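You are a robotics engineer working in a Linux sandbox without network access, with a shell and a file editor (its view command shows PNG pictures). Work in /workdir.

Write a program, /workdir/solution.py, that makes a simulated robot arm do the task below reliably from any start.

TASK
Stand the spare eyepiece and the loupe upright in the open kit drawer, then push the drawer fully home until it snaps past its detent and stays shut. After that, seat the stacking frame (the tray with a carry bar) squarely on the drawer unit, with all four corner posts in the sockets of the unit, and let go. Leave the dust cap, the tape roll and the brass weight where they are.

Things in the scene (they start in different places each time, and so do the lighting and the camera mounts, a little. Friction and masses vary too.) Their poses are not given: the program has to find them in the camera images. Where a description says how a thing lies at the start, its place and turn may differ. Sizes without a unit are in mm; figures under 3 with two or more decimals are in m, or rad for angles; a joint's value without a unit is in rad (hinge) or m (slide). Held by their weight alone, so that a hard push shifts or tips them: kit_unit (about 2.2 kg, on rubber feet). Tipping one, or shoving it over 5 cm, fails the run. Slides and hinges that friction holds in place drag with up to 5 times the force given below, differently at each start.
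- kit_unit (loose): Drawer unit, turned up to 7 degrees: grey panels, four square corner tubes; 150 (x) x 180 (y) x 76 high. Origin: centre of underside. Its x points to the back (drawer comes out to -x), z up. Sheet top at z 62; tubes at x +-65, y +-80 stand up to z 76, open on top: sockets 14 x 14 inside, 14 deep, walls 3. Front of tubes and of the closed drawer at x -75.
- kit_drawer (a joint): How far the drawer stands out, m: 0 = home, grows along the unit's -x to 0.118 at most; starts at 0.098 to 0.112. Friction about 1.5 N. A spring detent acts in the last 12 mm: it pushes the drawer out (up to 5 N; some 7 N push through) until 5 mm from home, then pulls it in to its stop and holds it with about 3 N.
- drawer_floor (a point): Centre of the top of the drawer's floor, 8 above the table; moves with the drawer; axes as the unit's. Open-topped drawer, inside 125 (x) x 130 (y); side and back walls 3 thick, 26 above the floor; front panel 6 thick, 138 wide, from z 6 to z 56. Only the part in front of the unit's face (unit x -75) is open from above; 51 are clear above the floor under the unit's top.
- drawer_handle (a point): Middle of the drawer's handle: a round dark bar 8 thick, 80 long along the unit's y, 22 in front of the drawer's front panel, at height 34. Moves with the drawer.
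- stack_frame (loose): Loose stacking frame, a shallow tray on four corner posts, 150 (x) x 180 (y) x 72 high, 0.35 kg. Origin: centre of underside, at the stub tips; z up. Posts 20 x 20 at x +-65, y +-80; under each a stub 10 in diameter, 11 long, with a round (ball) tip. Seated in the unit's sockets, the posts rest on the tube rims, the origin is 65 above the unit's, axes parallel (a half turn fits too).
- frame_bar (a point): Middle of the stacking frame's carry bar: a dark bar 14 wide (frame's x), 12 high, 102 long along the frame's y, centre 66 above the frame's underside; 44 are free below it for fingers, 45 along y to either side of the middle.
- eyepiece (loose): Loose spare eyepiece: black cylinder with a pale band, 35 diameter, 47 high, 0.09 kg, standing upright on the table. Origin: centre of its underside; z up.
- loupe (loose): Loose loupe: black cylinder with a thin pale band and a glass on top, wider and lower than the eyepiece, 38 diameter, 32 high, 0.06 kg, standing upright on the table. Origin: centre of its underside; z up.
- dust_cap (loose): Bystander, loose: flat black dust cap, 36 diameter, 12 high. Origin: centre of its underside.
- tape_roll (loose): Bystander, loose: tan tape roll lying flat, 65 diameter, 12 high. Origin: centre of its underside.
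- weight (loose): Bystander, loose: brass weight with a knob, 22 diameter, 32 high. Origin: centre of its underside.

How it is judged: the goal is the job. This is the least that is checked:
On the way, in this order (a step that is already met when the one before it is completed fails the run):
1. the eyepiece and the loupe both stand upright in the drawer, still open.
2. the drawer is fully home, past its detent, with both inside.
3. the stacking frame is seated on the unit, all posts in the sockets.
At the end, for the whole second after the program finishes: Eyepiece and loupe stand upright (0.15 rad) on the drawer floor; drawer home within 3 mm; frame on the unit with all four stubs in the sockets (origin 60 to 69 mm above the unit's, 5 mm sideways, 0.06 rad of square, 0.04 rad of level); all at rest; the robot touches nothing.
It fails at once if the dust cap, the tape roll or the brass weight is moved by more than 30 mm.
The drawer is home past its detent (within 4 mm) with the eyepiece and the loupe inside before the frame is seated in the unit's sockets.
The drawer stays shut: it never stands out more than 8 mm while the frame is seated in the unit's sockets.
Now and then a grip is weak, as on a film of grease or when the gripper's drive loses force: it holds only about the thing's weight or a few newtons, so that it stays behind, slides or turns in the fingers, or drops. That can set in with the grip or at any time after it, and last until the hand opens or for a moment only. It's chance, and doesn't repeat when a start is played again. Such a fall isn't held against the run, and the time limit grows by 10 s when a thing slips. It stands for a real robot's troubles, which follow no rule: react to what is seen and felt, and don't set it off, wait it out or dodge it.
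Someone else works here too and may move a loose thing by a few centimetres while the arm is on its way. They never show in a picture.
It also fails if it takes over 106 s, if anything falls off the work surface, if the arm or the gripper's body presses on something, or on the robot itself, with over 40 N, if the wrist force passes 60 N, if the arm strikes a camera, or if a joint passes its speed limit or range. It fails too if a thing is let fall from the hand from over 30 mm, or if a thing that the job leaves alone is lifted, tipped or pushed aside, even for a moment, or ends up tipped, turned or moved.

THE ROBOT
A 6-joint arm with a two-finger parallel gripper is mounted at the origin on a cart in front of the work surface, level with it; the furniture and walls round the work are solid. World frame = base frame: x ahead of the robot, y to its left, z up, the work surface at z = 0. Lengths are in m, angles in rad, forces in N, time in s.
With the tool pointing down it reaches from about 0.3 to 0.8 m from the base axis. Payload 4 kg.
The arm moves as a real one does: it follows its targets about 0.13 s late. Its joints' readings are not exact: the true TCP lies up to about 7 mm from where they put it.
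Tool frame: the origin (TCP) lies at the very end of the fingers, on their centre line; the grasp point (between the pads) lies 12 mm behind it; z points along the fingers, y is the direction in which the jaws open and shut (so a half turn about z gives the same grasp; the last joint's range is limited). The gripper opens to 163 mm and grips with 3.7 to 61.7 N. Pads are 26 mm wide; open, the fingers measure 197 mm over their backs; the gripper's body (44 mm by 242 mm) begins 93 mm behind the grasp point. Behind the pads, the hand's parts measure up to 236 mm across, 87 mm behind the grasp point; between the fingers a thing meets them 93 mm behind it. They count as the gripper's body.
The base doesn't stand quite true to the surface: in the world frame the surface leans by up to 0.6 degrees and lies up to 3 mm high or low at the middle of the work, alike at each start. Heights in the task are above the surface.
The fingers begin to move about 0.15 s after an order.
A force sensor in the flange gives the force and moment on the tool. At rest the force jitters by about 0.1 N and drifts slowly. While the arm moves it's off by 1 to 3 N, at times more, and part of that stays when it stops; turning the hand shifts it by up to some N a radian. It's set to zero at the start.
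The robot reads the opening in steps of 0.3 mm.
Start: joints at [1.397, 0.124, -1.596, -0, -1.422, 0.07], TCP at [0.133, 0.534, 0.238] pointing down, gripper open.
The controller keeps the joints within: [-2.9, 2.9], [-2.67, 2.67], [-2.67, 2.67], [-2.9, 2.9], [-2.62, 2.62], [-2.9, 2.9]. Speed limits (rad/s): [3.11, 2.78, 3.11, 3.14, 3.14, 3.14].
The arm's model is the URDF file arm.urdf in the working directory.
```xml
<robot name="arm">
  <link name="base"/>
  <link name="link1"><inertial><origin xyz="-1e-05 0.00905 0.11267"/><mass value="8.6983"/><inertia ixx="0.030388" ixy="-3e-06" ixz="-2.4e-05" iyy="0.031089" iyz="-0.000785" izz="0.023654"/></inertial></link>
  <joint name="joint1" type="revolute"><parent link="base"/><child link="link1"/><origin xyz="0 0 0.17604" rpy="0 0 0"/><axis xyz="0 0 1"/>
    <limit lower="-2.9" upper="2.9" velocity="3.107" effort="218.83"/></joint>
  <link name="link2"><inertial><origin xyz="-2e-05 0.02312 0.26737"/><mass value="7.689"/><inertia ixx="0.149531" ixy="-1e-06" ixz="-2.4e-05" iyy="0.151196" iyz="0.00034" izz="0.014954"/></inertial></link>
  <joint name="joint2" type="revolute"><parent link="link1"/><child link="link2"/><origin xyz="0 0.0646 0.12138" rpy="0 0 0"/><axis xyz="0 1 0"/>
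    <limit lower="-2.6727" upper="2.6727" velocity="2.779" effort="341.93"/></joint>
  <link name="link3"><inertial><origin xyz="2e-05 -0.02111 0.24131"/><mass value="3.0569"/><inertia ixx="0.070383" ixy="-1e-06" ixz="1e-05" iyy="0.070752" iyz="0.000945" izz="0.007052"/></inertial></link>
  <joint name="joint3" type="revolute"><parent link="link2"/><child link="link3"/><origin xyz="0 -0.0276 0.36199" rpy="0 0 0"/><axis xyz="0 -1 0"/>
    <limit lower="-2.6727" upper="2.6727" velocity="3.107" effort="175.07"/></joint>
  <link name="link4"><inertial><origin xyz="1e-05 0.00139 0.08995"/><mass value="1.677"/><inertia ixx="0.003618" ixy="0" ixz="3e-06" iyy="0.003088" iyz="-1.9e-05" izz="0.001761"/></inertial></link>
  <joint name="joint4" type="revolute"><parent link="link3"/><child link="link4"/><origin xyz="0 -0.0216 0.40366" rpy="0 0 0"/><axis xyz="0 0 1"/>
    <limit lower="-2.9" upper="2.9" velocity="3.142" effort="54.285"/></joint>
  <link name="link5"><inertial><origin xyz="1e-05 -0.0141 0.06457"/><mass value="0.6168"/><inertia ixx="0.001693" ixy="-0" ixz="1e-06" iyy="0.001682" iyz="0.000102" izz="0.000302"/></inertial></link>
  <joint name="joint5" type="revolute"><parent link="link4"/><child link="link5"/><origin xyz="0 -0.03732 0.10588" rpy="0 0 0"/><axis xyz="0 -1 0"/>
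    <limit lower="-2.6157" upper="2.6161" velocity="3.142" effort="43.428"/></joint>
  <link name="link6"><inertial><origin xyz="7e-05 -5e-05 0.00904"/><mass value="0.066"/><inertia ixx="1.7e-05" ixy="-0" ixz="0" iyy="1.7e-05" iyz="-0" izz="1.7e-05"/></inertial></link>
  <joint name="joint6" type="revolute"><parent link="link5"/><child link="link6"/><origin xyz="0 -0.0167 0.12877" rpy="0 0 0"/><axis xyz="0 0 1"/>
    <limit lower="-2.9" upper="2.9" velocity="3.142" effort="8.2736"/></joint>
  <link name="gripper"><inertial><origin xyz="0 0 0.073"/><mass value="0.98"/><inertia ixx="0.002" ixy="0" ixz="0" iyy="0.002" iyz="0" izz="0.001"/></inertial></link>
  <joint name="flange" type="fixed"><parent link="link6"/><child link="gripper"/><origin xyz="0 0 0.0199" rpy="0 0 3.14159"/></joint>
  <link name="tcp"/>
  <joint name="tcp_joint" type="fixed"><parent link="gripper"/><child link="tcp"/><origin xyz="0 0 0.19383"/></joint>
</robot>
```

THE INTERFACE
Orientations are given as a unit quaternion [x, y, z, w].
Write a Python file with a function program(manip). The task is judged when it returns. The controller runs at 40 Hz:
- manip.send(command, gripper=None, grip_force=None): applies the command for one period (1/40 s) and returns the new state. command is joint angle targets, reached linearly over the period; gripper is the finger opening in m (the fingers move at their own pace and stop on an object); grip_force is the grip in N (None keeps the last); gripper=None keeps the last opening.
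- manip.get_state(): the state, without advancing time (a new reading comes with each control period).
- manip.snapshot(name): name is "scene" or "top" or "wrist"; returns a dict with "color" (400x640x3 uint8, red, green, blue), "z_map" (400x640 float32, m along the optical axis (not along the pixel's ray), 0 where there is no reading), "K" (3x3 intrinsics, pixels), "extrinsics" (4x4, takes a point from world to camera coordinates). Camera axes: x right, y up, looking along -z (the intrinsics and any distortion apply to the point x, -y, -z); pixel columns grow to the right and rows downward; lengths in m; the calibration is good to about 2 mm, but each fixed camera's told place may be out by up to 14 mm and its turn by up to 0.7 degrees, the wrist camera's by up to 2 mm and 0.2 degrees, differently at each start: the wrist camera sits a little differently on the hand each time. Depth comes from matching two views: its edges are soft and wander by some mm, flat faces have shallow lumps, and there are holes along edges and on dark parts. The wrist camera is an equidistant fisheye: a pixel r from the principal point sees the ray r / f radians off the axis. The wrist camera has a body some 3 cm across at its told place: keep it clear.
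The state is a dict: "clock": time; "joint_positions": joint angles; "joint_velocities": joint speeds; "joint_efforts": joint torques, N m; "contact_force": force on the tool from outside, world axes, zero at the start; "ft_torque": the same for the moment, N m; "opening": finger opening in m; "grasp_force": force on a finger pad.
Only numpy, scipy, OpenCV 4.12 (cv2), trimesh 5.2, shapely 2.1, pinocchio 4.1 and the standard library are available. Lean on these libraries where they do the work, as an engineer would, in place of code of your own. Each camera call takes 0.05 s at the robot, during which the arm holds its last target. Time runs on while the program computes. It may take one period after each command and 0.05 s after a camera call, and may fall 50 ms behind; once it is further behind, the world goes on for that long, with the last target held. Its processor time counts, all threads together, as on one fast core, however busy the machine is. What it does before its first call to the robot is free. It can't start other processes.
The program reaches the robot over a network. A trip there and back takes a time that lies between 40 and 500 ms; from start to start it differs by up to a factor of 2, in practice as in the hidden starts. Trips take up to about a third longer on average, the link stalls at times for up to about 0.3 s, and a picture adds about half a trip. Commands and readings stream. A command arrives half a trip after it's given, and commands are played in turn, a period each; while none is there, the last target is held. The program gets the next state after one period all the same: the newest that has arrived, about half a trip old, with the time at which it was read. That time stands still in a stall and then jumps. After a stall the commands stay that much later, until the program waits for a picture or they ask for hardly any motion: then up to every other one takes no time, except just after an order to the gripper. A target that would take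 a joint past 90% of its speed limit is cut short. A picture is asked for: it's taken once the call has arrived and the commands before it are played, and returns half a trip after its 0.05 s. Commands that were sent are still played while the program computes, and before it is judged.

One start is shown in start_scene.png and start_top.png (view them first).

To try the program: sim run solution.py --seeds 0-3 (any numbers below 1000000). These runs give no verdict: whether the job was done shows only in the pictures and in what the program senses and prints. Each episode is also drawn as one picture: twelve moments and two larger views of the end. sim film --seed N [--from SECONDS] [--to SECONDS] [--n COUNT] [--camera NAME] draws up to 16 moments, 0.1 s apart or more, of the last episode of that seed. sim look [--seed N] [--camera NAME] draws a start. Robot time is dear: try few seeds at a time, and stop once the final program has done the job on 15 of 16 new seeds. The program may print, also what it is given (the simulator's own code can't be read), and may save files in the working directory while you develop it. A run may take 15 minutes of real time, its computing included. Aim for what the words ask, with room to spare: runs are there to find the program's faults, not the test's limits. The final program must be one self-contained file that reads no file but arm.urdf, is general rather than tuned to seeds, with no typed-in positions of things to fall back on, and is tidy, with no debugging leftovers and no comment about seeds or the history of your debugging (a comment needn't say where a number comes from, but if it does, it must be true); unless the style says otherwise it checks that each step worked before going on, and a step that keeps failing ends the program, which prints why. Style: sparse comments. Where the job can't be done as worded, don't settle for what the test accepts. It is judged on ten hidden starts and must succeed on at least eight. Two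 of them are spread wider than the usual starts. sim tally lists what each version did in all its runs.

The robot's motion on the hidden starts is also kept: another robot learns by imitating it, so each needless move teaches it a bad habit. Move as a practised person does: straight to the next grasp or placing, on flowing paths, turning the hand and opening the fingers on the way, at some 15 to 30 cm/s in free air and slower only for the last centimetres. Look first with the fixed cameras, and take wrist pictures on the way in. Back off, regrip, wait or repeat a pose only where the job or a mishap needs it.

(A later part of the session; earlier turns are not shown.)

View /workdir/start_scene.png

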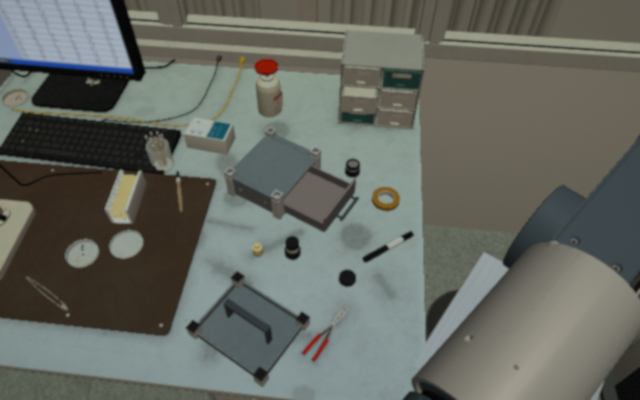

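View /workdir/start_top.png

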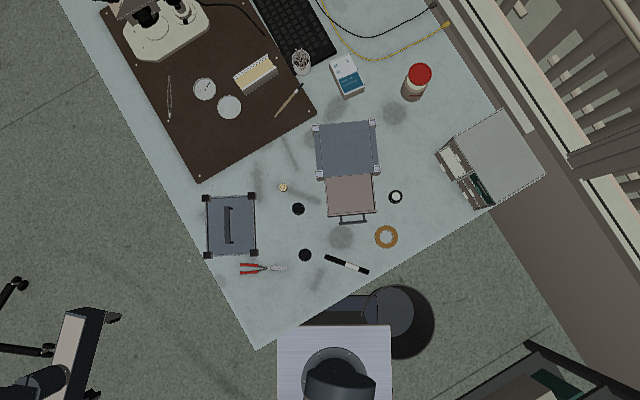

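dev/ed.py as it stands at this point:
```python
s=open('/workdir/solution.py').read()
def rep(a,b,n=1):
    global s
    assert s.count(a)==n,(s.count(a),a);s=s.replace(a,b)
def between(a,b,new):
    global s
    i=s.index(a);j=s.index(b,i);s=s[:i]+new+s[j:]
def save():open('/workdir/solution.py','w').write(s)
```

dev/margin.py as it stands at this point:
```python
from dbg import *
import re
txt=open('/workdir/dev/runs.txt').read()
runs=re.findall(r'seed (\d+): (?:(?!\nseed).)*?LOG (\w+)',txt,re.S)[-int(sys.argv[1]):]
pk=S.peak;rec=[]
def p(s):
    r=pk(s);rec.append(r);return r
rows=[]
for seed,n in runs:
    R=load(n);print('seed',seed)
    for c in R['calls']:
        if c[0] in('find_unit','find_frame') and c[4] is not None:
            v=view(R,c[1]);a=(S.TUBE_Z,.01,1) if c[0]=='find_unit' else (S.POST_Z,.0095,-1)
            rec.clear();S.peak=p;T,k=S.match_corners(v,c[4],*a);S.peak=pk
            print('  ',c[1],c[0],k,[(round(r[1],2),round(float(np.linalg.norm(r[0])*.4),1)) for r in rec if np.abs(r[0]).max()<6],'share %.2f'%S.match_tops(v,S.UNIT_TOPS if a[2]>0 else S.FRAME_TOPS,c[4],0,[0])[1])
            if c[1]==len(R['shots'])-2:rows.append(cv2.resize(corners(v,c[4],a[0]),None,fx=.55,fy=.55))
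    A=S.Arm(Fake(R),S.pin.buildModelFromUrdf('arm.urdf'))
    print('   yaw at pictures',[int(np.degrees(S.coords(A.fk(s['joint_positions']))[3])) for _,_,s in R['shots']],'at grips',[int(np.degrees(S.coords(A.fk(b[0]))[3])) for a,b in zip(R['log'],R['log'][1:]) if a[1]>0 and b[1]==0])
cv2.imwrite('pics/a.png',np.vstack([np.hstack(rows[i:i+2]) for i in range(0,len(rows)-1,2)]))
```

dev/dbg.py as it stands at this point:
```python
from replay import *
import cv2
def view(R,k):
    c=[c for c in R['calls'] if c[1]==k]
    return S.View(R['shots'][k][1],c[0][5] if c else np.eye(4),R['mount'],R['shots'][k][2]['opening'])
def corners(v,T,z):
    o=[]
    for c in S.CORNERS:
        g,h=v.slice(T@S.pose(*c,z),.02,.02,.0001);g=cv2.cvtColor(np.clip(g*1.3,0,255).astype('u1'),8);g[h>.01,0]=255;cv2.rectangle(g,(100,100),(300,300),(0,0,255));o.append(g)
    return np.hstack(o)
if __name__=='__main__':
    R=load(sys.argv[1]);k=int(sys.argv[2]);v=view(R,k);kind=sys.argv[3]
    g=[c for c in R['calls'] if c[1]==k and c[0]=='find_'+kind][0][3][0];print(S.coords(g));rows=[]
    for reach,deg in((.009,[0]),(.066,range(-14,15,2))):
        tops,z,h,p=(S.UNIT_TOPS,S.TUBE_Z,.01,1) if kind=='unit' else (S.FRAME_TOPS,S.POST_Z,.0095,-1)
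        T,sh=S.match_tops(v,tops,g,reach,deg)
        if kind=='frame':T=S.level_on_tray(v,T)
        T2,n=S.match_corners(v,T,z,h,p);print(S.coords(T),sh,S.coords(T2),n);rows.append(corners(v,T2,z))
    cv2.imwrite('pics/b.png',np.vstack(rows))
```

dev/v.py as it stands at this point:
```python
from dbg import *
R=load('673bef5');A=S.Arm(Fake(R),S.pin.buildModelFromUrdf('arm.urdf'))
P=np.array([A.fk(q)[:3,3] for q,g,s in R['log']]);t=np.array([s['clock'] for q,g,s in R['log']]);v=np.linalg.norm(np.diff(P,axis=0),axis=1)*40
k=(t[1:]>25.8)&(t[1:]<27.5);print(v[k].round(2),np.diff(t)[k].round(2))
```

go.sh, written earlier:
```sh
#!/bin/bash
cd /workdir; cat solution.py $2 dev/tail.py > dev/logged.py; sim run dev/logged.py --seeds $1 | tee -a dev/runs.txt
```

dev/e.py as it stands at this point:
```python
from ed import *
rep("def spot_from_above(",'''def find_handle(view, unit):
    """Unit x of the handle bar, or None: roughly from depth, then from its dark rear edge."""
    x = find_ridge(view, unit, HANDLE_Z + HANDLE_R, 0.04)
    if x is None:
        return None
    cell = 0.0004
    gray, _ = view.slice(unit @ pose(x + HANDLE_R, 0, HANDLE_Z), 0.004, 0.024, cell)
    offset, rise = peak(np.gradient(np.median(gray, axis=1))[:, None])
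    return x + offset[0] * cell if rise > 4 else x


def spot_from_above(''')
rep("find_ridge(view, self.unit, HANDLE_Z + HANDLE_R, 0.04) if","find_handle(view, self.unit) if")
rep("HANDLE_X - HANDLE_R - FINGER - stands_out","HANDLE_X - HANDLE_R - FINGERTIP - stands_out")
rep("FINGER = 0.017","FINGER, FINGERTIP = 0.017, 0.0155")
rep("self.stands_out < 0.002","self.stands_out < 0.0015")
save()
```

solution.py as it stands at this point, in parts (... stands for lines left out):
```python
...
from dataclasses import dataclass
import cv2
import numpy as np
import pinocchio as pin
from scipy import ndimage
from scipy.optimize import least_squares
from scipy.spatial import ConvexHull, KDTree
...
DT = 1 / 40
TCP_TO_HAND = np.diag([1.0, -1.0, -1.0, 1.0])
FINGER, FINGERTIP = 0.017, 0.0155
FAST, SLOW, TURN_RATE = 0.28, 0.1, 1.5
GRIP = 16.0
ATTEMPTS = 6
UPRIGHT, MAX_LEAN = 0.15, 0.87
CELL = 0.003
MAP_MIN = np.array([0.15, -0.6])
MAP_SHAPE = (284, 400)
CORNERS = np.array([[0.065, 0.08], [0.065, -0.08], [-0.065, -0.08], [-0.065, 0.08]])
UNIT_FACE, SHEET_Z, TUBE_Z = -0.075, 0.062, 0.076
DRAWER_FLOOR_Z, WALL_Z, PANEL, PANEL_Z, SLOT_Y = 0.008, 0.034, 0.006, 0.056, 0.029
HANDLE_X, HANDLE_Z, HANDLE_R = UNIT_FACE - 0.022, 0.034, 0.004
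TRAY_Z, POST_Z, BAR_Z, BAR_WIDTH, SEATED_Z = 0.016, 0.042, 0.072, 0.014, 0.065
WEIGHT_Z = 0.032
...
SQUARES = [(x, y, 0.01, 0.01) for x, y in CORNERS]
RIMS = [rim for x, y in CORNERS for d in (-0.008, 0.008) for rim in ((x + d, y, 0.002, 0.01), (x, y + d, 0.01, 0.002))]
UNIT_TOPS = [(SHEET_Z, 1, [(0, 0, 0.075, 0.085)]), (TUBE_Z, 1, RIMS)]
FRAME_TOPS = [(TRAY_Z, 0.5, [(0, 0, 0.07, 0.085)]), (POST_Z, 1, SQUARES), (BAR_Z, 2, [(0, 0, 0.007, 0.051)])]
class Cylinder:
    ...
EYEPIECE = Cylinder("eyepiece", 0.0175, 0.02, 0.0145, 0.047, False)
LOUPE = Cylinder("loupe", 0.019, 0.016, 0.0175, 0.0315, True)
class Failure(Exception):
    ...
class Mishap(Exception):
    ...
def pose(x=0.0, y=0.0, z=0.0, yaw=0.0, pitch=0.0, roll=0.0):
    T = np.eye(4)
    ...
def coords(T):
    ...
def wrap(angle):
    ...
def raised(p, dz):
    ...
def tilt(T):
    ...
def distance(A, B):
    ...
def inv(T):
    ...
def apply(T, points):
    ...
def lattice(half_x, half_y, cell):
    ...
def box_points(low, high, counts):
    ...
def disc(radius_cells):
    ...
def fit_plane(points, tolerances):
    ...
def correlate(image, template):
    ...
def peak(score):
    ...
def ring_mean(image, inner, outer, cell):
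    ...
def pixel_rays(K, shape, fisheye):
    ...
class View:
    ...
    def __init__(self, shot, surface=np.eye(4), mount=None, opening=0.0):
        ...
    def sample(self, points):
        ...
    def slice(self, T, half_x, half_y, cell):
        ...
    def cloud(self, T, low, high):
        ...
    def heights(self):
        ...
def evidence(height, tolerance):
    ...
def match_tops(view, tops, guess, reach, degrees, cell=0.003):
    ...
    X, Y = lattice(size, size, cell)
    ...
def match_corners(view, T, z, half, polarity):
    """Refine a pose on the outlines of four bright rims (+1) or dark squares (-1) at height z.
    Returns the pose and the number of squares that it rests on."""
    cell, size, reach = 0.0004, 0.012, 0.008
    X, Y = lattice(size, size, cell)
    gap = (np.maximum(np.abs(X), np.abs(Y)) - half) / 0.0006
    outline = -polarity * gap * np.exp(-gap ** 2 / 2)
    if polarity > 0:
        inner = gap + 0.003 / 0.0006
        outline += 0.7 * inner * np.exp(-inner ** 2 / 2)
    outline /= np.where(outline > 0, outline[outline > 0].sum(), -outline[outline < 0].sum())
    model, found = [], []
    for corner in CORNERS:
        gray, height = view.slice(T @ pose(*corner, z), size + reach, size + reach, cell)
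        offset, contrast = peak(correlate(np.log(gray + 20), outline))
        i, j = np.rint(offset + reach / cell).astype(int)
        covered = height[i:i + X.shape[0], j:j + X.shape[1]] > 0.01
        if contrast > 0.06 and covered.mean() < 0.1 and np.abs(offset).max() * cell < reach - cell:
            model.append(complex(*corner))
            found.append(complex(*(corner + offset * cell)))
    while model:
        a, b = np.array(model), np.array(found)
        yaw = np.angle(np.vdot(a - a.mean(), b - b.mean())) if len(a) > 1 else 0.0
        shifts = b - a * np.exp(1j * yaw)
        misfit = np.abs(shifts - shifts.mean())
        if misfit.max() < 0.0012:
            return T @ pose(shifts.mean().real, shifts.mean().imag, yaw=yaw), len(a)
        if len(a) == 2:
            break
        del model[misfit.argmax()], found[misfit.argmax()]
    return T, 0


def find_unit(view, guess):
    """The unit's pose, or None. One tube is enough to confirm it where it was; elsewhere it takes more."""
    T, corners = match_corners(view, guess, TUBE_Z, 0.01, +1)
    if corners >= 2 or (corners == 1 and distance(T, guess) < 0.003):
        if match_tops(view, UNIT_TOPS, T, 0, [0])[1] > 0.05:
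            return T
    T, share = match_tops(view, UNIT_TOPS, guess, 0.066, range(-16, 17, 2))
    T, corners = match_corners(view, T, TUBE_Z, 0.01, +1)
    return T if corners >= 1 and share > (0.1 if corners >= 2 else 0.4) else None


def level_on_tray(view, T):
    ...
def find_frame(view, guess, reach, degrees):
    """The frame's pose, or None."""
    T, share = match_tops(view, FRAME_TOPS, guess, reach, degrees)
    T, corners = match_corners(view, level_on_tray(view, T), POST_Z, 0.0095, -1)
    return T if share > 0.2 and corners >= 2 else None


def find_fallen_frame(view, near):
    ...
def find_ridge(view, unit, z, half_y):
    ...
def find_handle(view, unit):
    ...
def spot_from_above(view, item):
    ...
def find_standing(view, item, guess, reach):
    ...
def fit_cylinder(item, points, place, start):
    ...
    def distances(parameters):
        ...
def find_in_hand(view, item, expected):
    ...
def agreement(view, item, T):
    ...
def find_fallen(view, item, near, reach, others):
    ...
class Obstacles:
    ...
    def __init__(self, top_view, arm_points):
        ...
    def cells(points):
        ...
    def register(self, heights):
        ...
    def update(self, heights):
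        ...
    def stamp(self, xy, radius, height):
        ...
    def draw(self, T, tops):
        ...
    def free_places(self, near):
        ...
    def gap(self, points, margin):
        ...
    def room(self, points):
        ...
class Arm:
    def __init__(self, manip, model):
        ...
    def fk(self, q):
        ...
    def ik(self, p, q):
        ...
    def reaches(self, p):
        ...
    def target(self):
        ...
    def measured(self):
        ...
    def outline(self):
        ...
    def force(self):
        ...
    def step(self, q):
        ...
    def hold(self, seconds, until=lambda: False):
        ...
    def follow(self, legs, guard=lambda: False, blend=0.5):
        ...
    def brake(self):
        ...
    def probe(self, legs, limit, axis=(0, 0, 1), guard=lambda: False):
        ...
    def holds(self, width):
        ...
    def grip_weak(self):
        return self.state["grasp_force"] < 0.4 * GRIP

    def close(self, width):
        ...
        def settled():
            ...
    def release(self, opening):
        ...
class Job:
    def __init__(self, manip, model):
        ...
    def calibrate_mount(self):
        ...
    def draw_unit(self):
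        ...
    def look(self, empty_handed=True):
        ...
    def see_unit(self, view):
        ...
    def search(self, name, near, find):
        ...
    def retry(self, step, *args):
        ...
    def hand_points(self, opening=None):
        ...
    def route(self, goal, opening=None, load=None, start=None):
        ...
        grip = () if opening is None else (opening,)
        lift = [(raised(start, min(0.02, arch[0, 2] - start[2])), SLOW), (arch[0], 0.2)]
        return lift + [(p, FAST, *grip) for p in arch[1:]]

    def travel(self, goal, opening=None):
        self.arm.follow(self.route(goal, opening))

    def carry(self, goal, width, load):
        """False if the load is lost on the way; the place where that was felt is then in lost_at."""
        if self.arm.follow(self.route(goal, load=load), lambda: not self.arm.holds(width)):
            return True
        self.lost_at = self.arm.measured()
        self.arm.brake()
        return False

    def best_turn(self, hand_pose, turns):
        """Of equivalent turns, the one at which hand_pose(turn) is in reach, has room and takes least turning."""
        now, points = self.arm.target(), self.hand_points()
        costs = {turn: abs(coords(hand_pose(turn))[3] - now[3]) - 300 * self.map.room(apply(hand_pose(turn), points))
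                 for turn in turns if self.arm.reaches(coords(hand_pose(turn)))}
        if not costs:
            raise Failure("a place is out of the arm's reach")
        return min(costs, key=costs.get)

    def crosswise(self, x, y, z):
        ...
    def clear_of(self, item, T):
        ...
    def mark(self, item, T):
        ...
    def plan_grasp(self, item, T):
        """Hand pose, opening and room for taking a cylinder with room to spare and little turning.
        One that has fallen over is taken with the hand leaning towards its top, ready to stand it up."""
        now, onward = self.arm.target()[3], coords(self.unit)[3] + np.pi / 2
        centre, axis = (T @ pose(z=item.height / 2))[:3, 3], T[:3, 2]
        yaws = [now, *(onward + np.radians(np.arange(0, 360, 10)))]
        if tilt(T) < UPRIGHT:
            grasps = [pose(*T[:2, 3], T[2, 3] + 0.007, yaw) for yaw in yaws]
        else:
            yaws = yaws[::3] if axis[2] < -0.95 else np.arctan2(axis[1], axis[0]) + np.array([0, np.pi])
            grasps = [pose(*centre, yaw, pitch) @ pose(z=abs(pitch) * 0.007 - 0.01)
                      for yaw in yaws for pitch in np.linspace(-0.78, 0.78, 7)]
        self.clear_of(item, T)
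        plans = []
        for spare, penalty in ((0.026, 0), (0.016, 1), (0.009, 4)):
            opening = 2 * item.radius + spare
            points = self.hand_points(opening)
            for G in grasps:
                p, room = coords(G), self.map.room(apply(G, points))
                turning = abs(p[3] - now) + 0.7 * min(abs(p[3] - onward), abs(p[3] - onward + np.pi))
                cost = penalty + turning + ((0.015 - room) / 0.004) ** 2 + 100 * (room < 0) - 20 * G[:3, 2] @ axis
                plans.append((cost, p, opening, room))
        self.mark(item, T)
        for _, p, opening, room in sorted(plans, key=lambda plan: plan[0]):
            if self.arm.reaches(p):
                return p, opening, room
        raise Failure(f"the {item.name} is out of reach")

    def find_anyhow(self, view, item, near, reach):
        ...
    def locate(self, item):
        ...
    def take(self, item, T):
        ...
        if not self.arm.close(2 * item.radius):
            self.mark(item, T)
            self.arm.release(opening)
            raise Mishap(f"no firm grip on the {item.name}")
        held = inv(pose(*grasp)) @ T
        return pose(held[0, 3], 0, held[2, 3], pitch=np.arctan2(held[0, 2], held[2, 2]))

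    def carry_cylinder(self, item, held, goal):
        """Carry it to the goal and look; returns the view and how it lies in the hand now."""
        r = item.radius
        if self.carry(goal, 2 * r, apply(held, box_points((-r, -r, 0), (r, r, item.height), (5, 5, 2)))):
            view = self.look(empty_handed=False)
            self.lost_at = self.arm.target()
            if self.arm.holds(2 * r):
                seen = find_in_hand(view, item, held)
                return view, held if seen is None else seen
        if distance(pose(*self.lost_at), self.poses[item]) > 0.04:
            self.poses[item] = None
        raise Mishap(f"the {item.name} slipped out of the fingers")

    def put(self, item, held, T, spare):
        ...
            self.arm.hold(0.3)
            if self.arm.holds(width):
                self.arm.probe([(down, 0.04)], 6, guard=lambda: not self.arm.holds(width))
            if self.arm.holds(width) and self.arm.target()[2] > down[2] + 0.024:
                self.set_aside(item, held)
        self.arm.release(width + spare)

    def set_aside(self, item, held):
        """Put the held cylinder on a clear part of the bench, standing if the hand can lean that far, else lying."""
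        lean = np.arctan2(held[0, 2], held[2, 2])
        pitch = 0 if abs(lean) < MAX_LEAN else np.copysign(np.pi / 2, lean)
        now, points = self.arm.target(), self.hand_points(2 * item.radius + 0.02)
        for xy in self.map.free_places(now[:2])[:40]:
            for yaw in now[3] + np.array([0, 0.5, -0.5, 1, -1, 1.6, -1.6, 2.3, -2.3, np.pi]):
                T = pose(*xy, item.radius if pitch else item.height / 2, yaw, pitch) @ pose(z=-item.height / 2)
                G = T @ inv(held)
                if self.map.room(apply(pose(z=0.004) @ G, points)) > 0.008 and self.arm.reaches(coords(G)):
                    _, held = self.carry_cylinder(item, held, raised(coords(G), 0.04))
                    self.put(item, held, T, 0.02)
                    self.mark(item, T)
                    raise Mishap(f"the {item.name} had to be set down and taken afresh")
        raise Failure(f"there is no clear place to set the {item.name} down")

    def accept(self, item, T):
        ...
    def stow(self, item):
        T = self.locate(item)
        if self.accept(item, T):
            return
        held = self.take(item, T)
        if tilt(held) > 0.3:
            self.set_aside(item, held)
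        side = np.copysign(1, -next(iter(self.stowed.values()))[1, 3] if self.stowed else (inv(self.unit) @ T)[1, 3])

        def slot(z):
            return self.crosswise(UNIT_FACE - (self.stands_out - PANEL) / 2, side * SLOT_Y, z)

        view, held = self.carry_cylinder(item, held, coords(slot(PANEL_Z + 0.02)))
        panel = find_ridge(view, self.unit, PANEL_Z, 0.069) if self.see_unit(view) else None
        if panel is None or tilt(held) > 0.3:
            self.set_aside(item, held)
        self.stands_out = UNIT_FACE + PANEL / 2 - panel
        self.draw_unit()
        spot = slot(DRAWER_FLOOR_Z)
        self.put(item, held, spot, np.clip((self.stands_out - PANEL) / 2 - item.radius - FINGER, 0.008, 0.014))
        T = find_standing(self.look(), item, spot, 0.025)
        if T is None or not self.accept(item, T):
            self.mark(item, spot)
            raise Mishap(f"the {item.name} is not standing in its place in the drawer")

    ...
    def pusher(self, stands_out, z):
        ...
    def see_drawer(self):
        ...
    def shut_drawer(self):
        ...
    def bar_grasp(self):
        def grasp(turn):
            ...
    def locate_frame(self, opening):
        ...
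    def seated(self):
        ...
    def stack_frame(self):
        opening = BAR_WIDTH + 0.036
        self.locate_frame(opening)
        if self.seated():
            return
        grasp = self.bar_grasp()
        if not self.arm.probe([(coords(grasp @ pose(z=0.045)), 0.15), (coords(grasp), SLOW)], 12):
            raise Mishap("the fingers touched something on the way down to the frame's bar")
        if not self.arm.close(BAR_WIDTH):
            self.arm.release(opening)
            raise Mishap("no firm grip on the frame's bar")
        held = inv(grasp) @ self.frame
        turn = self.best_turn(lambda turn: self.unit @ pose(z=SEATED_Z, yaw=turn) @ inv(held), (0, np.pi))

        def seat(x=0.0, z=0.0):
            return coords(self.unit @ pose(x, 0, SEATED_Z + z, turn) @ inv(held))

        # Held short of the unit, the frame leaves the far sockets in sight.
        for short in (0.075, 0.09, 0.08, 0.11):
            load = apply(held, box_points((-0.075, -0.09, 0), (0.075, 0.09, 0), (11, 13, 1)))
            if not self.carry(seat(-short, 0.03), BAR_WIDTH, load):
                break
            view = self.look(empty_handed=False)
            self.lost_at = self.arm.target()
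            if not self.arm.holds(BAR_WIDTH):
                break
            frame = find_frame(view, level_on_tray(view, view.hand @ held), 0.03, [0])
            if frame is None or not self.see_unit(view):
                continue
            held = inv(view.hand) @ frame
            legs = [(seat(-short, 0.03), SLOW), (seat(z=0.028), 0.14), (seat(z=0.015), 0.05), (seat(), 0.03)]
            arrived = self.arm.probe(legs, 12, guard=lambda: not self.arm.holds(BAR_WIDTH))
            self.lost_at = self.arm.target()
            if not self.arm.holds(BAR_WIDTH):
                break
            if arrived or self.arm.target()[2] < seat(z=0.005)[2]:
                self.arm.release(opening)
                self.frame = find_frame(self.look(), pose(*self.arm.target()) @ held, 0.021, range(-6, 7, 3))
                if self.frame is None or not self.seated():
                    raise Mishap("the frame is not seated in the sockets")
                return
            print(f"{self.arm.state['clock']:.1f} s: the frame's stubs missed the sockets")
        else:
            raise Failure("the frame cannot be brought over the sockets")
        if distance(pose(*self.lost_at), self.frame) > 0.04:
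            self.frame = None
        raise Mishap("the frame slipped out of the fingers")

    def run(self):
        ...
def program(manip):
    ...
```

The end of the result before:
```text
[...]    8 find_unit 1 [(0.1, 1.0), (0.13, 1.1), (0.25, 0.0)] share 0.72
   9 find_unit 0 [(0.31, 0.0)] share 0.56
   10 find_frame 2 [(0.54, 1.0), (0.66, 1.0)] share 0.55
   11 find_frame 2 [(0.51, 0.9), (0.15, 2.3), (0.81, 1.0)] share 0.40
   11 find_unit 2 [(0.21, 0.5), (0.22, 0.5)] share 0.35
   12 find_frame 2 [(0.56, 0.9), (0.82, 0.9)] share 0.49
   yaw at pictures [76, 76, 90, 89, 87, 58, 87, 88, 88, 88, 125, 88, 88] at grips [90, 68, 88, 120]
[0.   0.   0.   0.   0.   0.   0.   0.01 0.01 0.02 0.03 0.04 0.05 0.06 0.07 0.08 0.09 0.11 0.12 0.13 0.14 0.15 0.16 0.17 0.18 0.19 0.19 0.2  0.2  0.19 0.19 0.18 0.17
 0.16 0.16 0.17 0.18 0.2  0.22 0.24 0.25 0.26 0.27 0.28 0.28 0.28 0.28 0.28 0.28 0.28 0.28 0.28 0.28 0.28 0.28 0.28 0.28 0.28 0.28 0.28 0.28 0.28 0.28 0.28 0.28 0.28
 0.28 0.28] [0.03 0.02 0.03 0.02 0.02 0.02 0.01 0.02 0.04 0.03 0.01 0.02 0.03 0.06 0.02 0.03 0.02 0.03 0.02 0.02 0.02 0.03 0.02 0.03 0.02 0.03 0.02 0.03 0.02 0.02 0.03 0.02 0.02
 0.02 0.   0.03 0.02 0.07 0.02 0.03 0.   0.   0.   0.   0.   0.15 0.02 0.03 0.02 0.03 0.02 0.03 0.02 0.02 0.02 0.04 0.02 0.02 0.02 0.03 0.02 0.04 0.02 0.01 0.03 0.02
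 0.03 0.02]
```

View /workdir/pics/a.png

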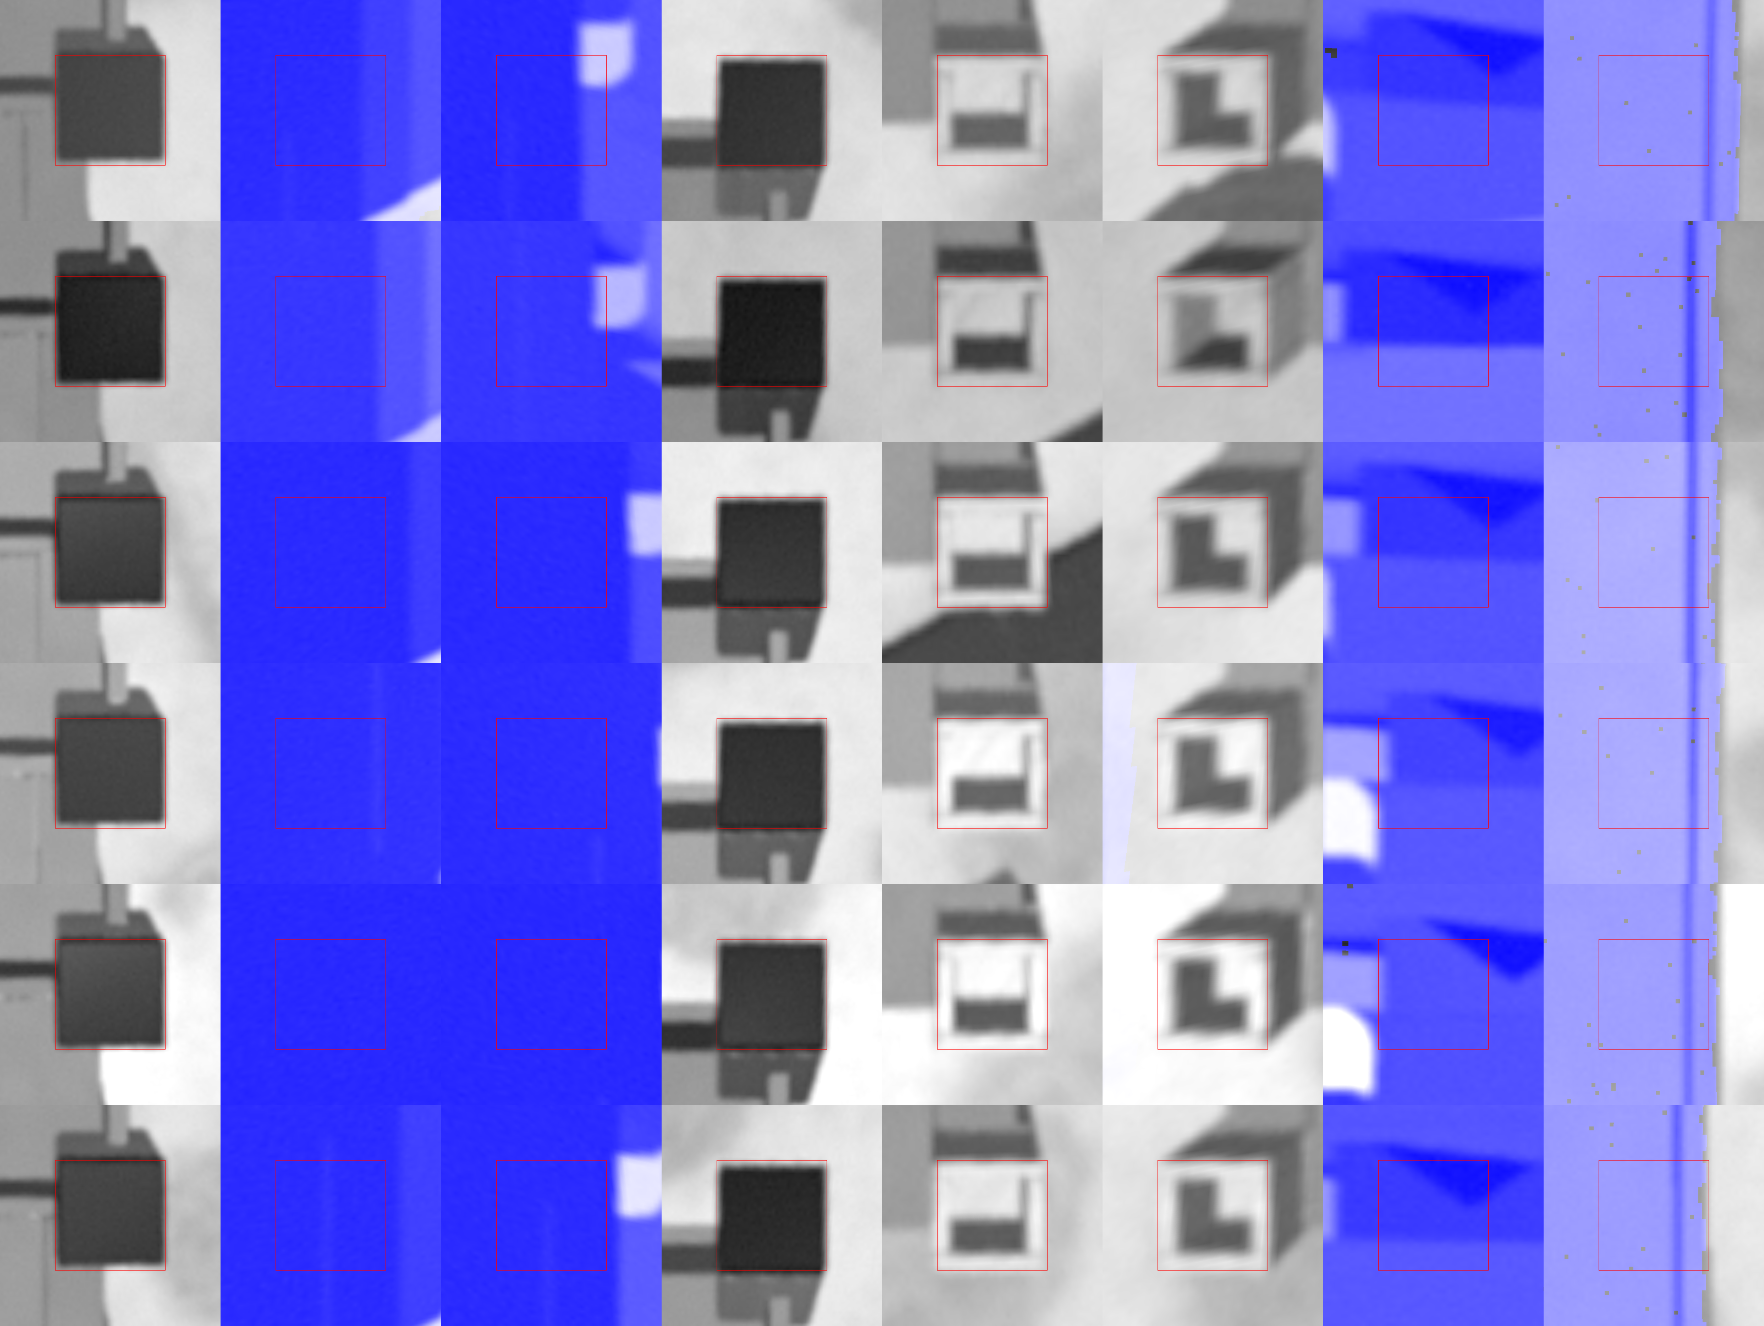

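```bash
cd /workdir; cat > dev/e.py <<'E'
from ed import *
between("    model, found = [], []","def find_unit(",'''    squares = []
    for corner in CORNERS:
        gray, height = view.slice(T @ pose(*corner, z), size + reach, size + reach, cell)
        offset, contrast = peak(correlate(np.log(gray + 20), outline))
        i, j = np.rint(offset + reach / cell).astype(int)
        covered = height[i:i + X.shape[0], j:j + X.shape[1]] > 0.01
        if contrast > 0.08 and covered.mean() < 0.1 and np.abs(offset).max() * cell < reach - cell:
            squares.append((complex(*corner), complex(*(corner + offset * cell)), contrast))
    while squares:
        model, found, contrasts = map(np.array, zip(*squares))
        yaw = np.angle(np.vdot(model - model.mean(), found - found.mean())) if len(squares) > 1 else 0.0
        shifts = found - model * np.exp(1j * yaw)
        misfit = np.abs(shifts - shifts.mean())
        if misfit.max() < 0.0018:
            return T @ pose(shifts.mean().real, shifts.mean().imag, yaw=yaw), len(squares)
        del squares[misfit.argmax() if len(squares) > 2 else contrasts.argmin()]
    return T, 0


''')
rep("POST_Z, 0.0095, -1)","POST_Z, 0.0092, -1)")
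rep("FINGER, FINGERTIP = 0.017, 0.0155","FINGER, FINGERTIP = 0.017, 0.015")
rep("0.4 * GRIP","0.7 * GRIP")
rep("((0.015 - room) / 0.004) ** 2","(max(0.012 - room, 0) / 0.004) ** 2")
rep("((0.026, 0), (0.016, 1), (0.009, 4))","((0.026, 0), (0.016, 0.7), (0.009, 4))")
between("    def carry(self","    def best_turn",'''    def carry(self, goal, width, load, from_rest):
        """False if the load is lost on the way; the place where that was felt is then in lost_at.
        If the grip goes weak as the load leaves its rest, it is put back and gripped again."""
        arm, start = self.arm, self.arm.target()

        def trouble():
            return not arm.holds(width) or (from_rest and arm.grip_weak() and arm.target()[2] < start[2] + 0.015)

        for _ in range(ATTEMPTS):
            if arm.follow(self.route(goal, load=load), trouble):
                return True
            self.lost_at = arm.measured()
            if not arm.holds(width):
                arm.brake()
                break
            print(f"{arm.state['clock']:.1f} s: the grip is weak, gripping again")
            arm.follow([(start, SLOW)], blend=0.3)
            arm.release(width + 0.012)
            arm.hold(0.5, lambda: arm.state["opening"] > width + 0.004)
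            if not arm.close(width):
                arm.release(width + 0.016)
                break
        return False

''')
rep("def carry_cylinder(self, item, held, goal):","def carry_cylinder(self, item, held, goal, from_rest):")
rep("""        if self.carry(goal, 2 * r, apply(held, box_points((-r, -r, 0), (r, r, item.height), (5, 5, 2)))):""",
"""        load = apply(held, box_points((-r, -r, 0), (r, r, item.height), (5, 5, 2)))
        if self.carry(goal, 2 * r, load, from_rest):""")
rep("def set_aside(self, item, held):","def set_aside(self, item, held, from_rest=False):")
rep("raised(coords(G), 0.04))","raised(coords(G), 0.04), from_rest)")
rep("""        if tilt(held) > 0.3:
            self.set_aside(item, held)""","""        if tilt(held) > 0.3:
            self.set_aside(item, held, from_rest=True)""")
rep("coords(slot(PANEL_Z + 0.02)))","coords(slot(PANEL_Z + 0.02)), from_rest=True)")
rep("for short in (0.075, 0.09, 0.08, 0.11):","for attempt, short in enumerate((0.075, 0.09, 0.08, 0.11)):")
rep("BAR_WIDTH, load):","BAR_WIDTH, load, from_rest=attempt == 0):")
save()
E
python3 dev/e.py; python3 dev/margin.py 6 | grep -A12 'seed 6'
cat > dev/drop.py <<'E'

def _hook(M):
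    send=M.send;S=dict(n=0,hold=False,p=None,left=0)
    def f(q,gripper=None,grip_force=None):
        a=M.job.arm;st=a.state
        hold=gripper==0 and st['opening']>.01 and st['grasp_force']>10
        p=a.fk(st['joint_positions'])[:3,3]
        if hold and not S['hold'] and not S['left']:S['n']+=1;S['p']=p;S['w']=st['opening']
        S['hold']=hold
        if hold and S['n'] in _DROPS and np.linalg.norm((p-S['p'])[:2])>_DROPS[S['n']]:
            del _DROPS[S['n']];S['left']=7;print('injected drop at',st['clock'],p.round(3))
        if S['left']:S['left']-=1;gripper=S['w']+.006
        return send(q,gripper=gripper,grip_force=grip_force)
    M.send=f
E
(cat dev/drop.py; echo '_DROPS={1:0.0005}' ) | sed 's/_DROPS={1:0.0005}/_DROPS={1:0.006}/' > dev/h.py; dev/go.sh 1-2 dev/h.py
```

```text
seed 6
   3 find_unit 2 [(0.23, 0.4), (0.33, 0.4)] share 0.57
   5 find_unit 2 [(0.23, 0.4), (0.26, 0.5)] share 0.37
   6 find_unit 3 [(0.23, 0.4), (0.22, 0.7), (0.26, 1.3), (0.31, 0.7)] share 0.82
   8 find_unit 1 [(0.1, 1.0), (0.13, 1.1), (0.25, 0.0)] share 0.72
   9 find_unit 1 [(0.31, 0.0)] share 0.56
   10 find_frame 2 [(0.54, 1.0), (0.66, 1.0)] share 0.55
   11 find_frame 2 [(0.51, 0.9), (0.15, 2.3), (0.81, 1.0)] share 0.40
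   11 find_unit 2 [(0.21, 0.5), (0.22, 0.5)] share 0.35
   12 find_frame 2 [(0.56, 0.9), (0.82, 0.9)] share 0.49
   yaw at pictures [76, 76, 90, 89, 87, 58, 87, 88, 88, 88, 125, 88, 88] at grips [90, 68, 88, 120]
seed 1: ran (14.09 s, 0.83 s of it while the program computed)
  peaks (forces smoothed over 0.04 s; joint_speed as a share of its limit): {'wrist_N': 2.7, 'joint_speed': 0.33}
  printed:
    injected drop at 6.75 [0.565 0.022 0.041]
    7.7 s: the eyepiece slipped out of the fingers
    Stopped: the eyepiece is nowhere to be seen
    LOG 817c92
seed 2: ran (14.4 s, 0.96 s of it while the program computed)
  peaks (forces smoothed over 0.04 s; joint_speed as a share of its limit): {'wrist_N': 2.15, 'joint_speed': 0.46}; upsets: ['eyepiece was moved 19 mm at 7.6 s']
  printed:
    injected drop at 6.75 [0.66  0.045 0.041]
    7.6 s: the loupe slipped out of the fingers
    Stopped: there is no room to grasp the loupe
    LOG a5fa97
seed 1 drawn, picture: /workdir/pics/film_30_1.png
seed 2 drawn, picture: /workdir/pics/film_30_2.png
2 run
```

```bash
cd /workdir; python3 dev/rep.py 817c92; cp pics/a.png pics/c.png; python3 dev/rep.py a5fa97
```

View /workdir/pics/c.png

View /workdir/pics/a.png

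```text
mount [ 0.0686 -0.0182  0.174 ]
2 4.0 find_unit  None
2 4.0 find_standing eyepiece [ 0.5689  0.0263  0.      0.     -0.      0.    ]
4 8.9 find_fallen eyepiece None
5 10.5 find_fallen eyepiece None
6 12.4 find_fallen eyepiece None
path dev when z<.05: max 4.3; overall 4.6
mount [ 0.0686 -0.0171  0.174 ]
2 4.2 find_unit  None
2 4.2 find_standing loupe [ 0.664   0.0502  0.     -0.     -0.      0.    ]
3 8.7 find_fallen loupe [0.4465 0.0431 0.0169 0.7854 1.4315 0.1312]
4 10.5 find_unit  [ 0.675  -0.1664  0.     -0.1035  0.      0.    ]
4 10.5 find_fallen loupe [0.4011 0.098  0.0165 1.5708 1.333  0.5703]
5 11.8 find_unit  [ 0.6757 -0.1656  0.     -0.1035  0.      0.    ]
5 11.8 find_fallen loupe [ 0.4119  0.111   0.0182 -1.5708  1.5306  0.7141]
6 12.8 find_unit  [ 0.6753 -0.166   0.     -0.1035  0.      0.    ]
6 12.8 find_fallen loupe [ 0.4119  0.1119  0.0184 -1.5708  1.5552  0.7255]
path dev when z<.05: max 3.1; overall 4.8
```

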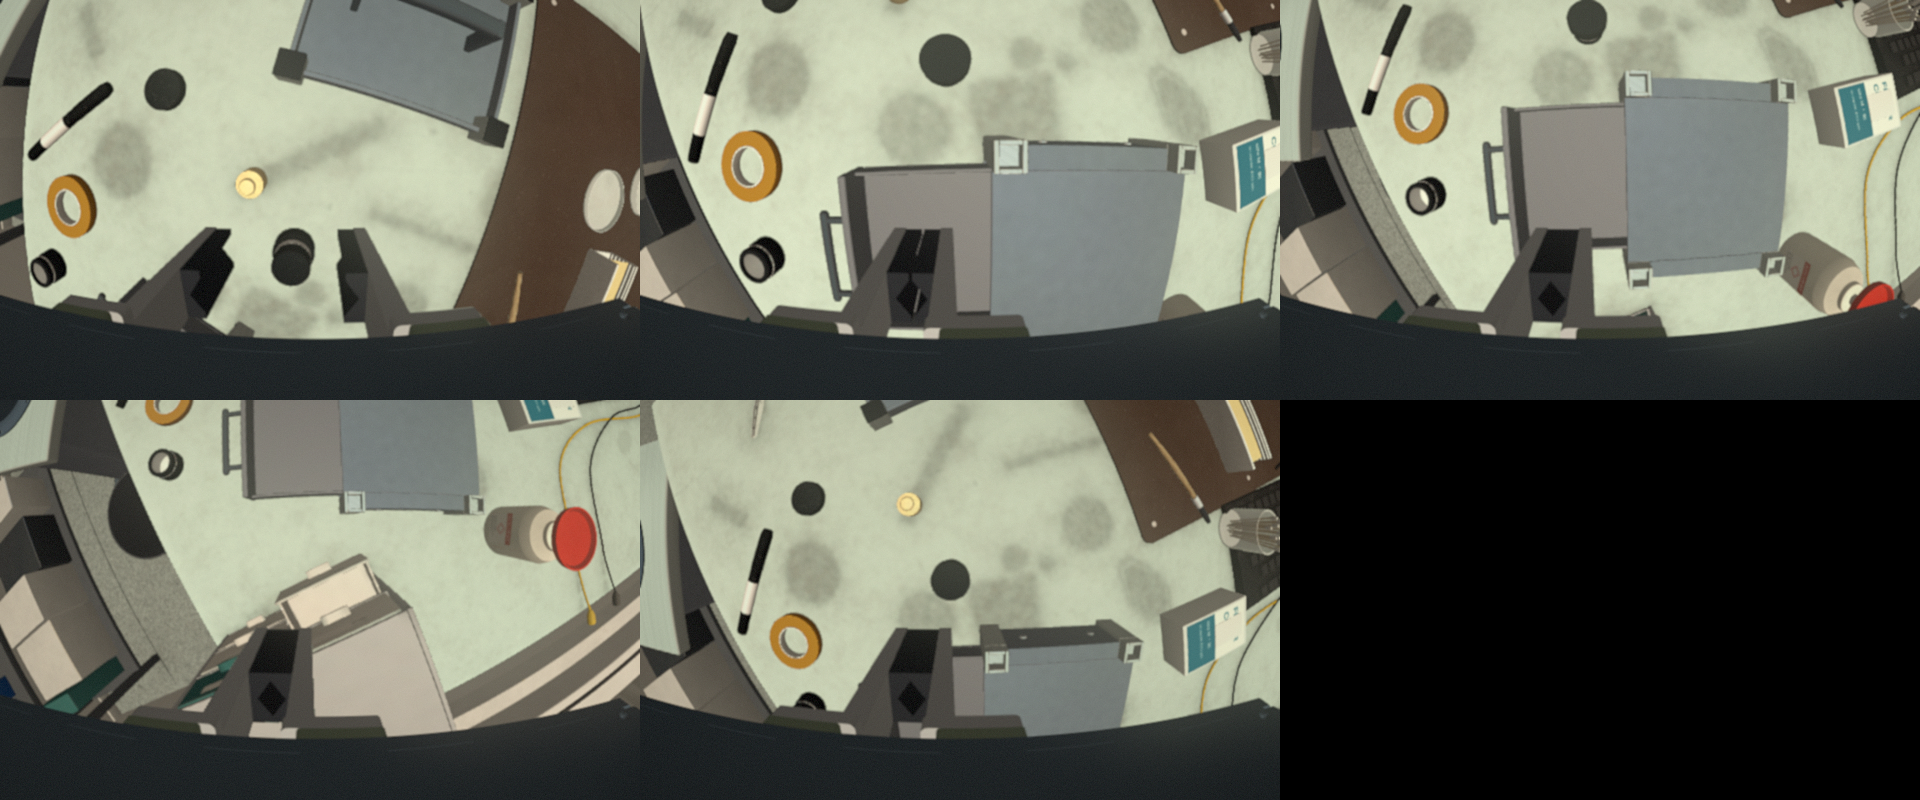

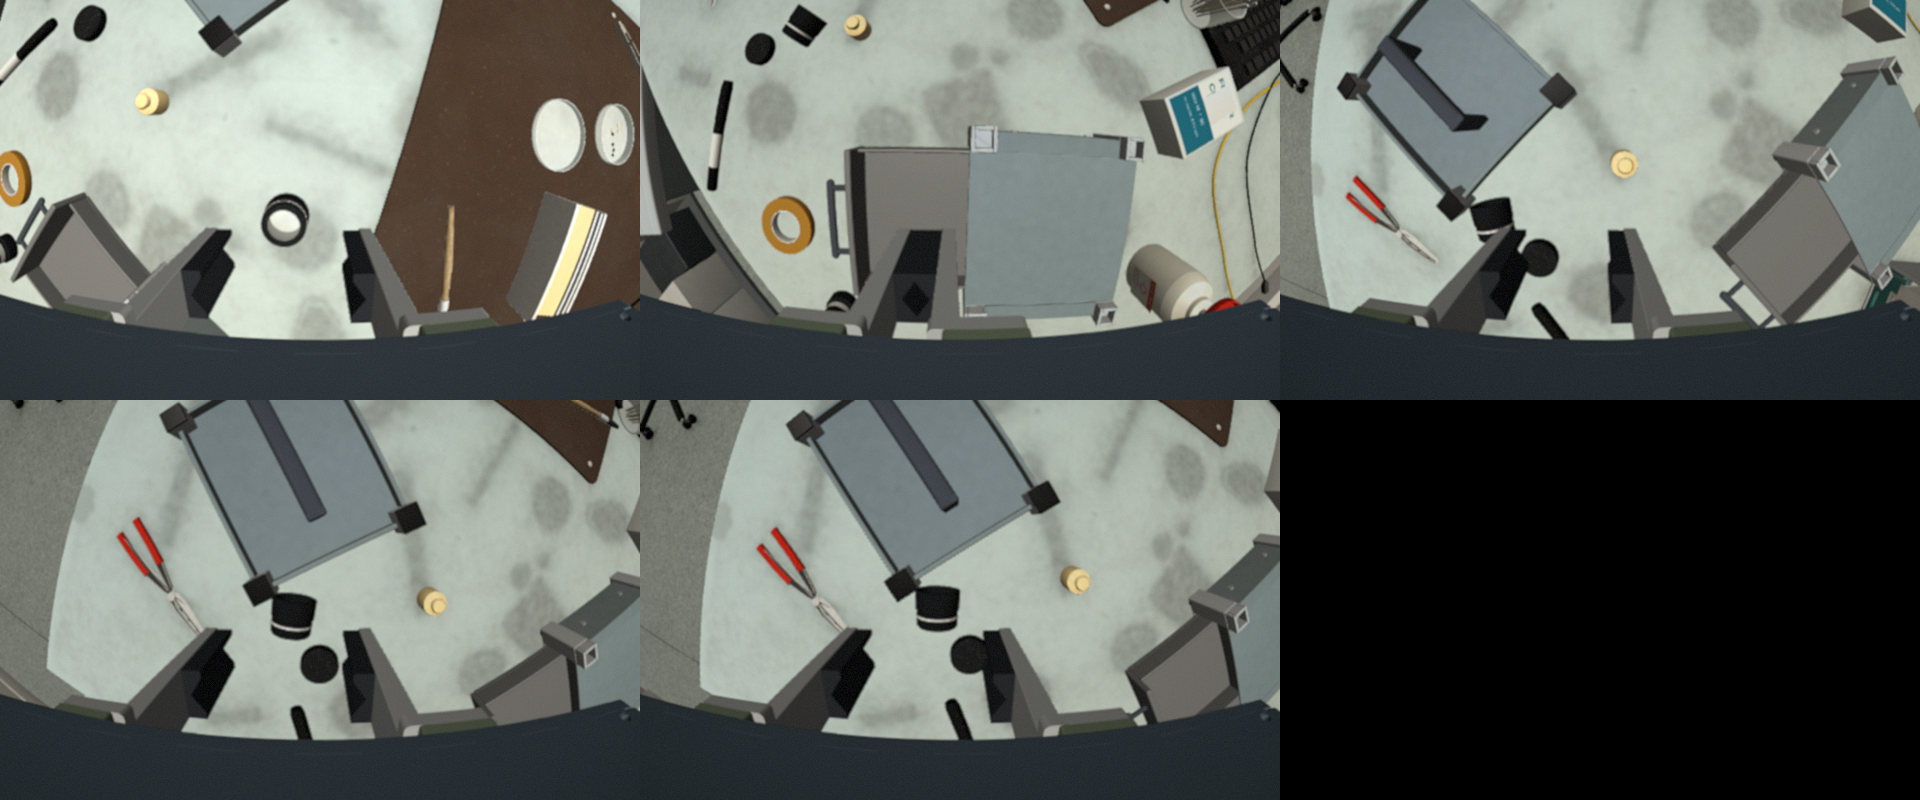

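```bash
cd /workdir; cat > dev/v.py <<'E'
from dbg import *
o=[]
for n in('7f6474','673bef5','882e0a3'):
  R=load(n)
  for c in R['calls']:
    if c[0]=='find_in_hand':
        v=view(R,c[1]);it=S.LOUPE if c[3][0]=='loupe' else S.EYEPIECE;T=v.hand@c[4]
        z,a=np.meshgrid(np.arange(0,it.height,.001),np.linspace(-.3,.3,9));r=np.where(z<.026,it.radius,it.top_radius) if it.glass==0 else it.radius-.0005
        g=v.sample(S.apply(T,np.dstack([r*np.cos(a),r*np.sin(a),z])))[0];print(it.name,(g.mean(0)/v.bright*100).astype(int).tolist())
R=load('a5fa97');im=R['shots'][6][1]['color'][170:250,260:340,::-1];o.append(cv2.resize(np.clip(im*1.8,0,255).astype('u1'),(640,640),interpolation=cv2.INTER_CUBIC))
v=view(R,6);T=[c for c in R['calls'] if c[0]=='find_fallen'][-1][4];print(T[:3,2],v.hand[:3,0])
P=v.cloud(T,(-.03,-.03,-.01),(.03,.03,.045));img=np.zeros((640,640,3),'u1');img[np.clip(540-P[:,2]*1e4,0,639).astype(int),(np.hypot(P[:,0],P[:,1])*1e4).astype(int)]=255;img[40::50,::4]=120;img[::4,::50]=120;o.append(img)
cv2.imwrite('pics/a.png',np.hstack(o))
E
python3 dev/v.py
```

View /workdir/pics/a.png

```text
loupe [40, 31, 22, 15, 10, 8, 6, 6, 6, 7, 7, 8, 7, 7, 8, 8, 8, 9, 9, 10, 14, 25, 39, 54, 64, 66, 58, 43, 26, 13, 7, 7]
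eyepiece [58, 53, 46, 38, 29, 20, 13, 8, 6, 6, 7, 7, 7, 7, 7, 7, 8, 8, 10, 11, 12, 14, 15, 15, 15, 14, 64, 67, 67, 67, 66, 61, 52, 37, 22, 11, 7, 8, 8, 8, 8, 8, 8, 8, 8, 9, 11]
eyepiece [61, 56, 48, 39, 30, 22, 16, 14, 13, 13, 13, 13, 13, 13, 13, 13, 13, 13, 14, 15, 16, 16, 17, 16, 16, 16, 51, 52, 52, 52, 50, 46, 37, 26, 15, 10, 9, 9, 10, 10, 9, 9, 9, 9, 9, 10, 12]
loupe [50, 41, 31, 22, 17, 14, 14, 14, 14, 14, 14, 14, 14, 14, 14, 14, 14, 15, 14, 15, 19, 28, 40, 52, 59, 58, 47, 32, 20, 14, 12, 13]
eyepiece [70, 64, 56, 46, 35, 24, 15, 9, 6, 6, 6, 6, 6, 6, 6, 6, 6, 7, 9, 10, 12, 13, 14, 14, 15, 15, 49, 51, 51, 52, 51, 49, 43, 34, 23, 13, 8, 6, 5, 6, 5, 6, 6, 6, 6, 6, 9]
loupe [60, 49, 38, 27, 17, 11, 7, 6, 6, 6, 7, 7, 7, 6, 7, 7, 8, 9, 8, 8, 10, 16, 28, 41, 53, 59, 57, 47, 33, 19, 11, 8]
[-0.6635 -0.7481  0.0116] [ 0.6452  0.764  -0.0009]
```

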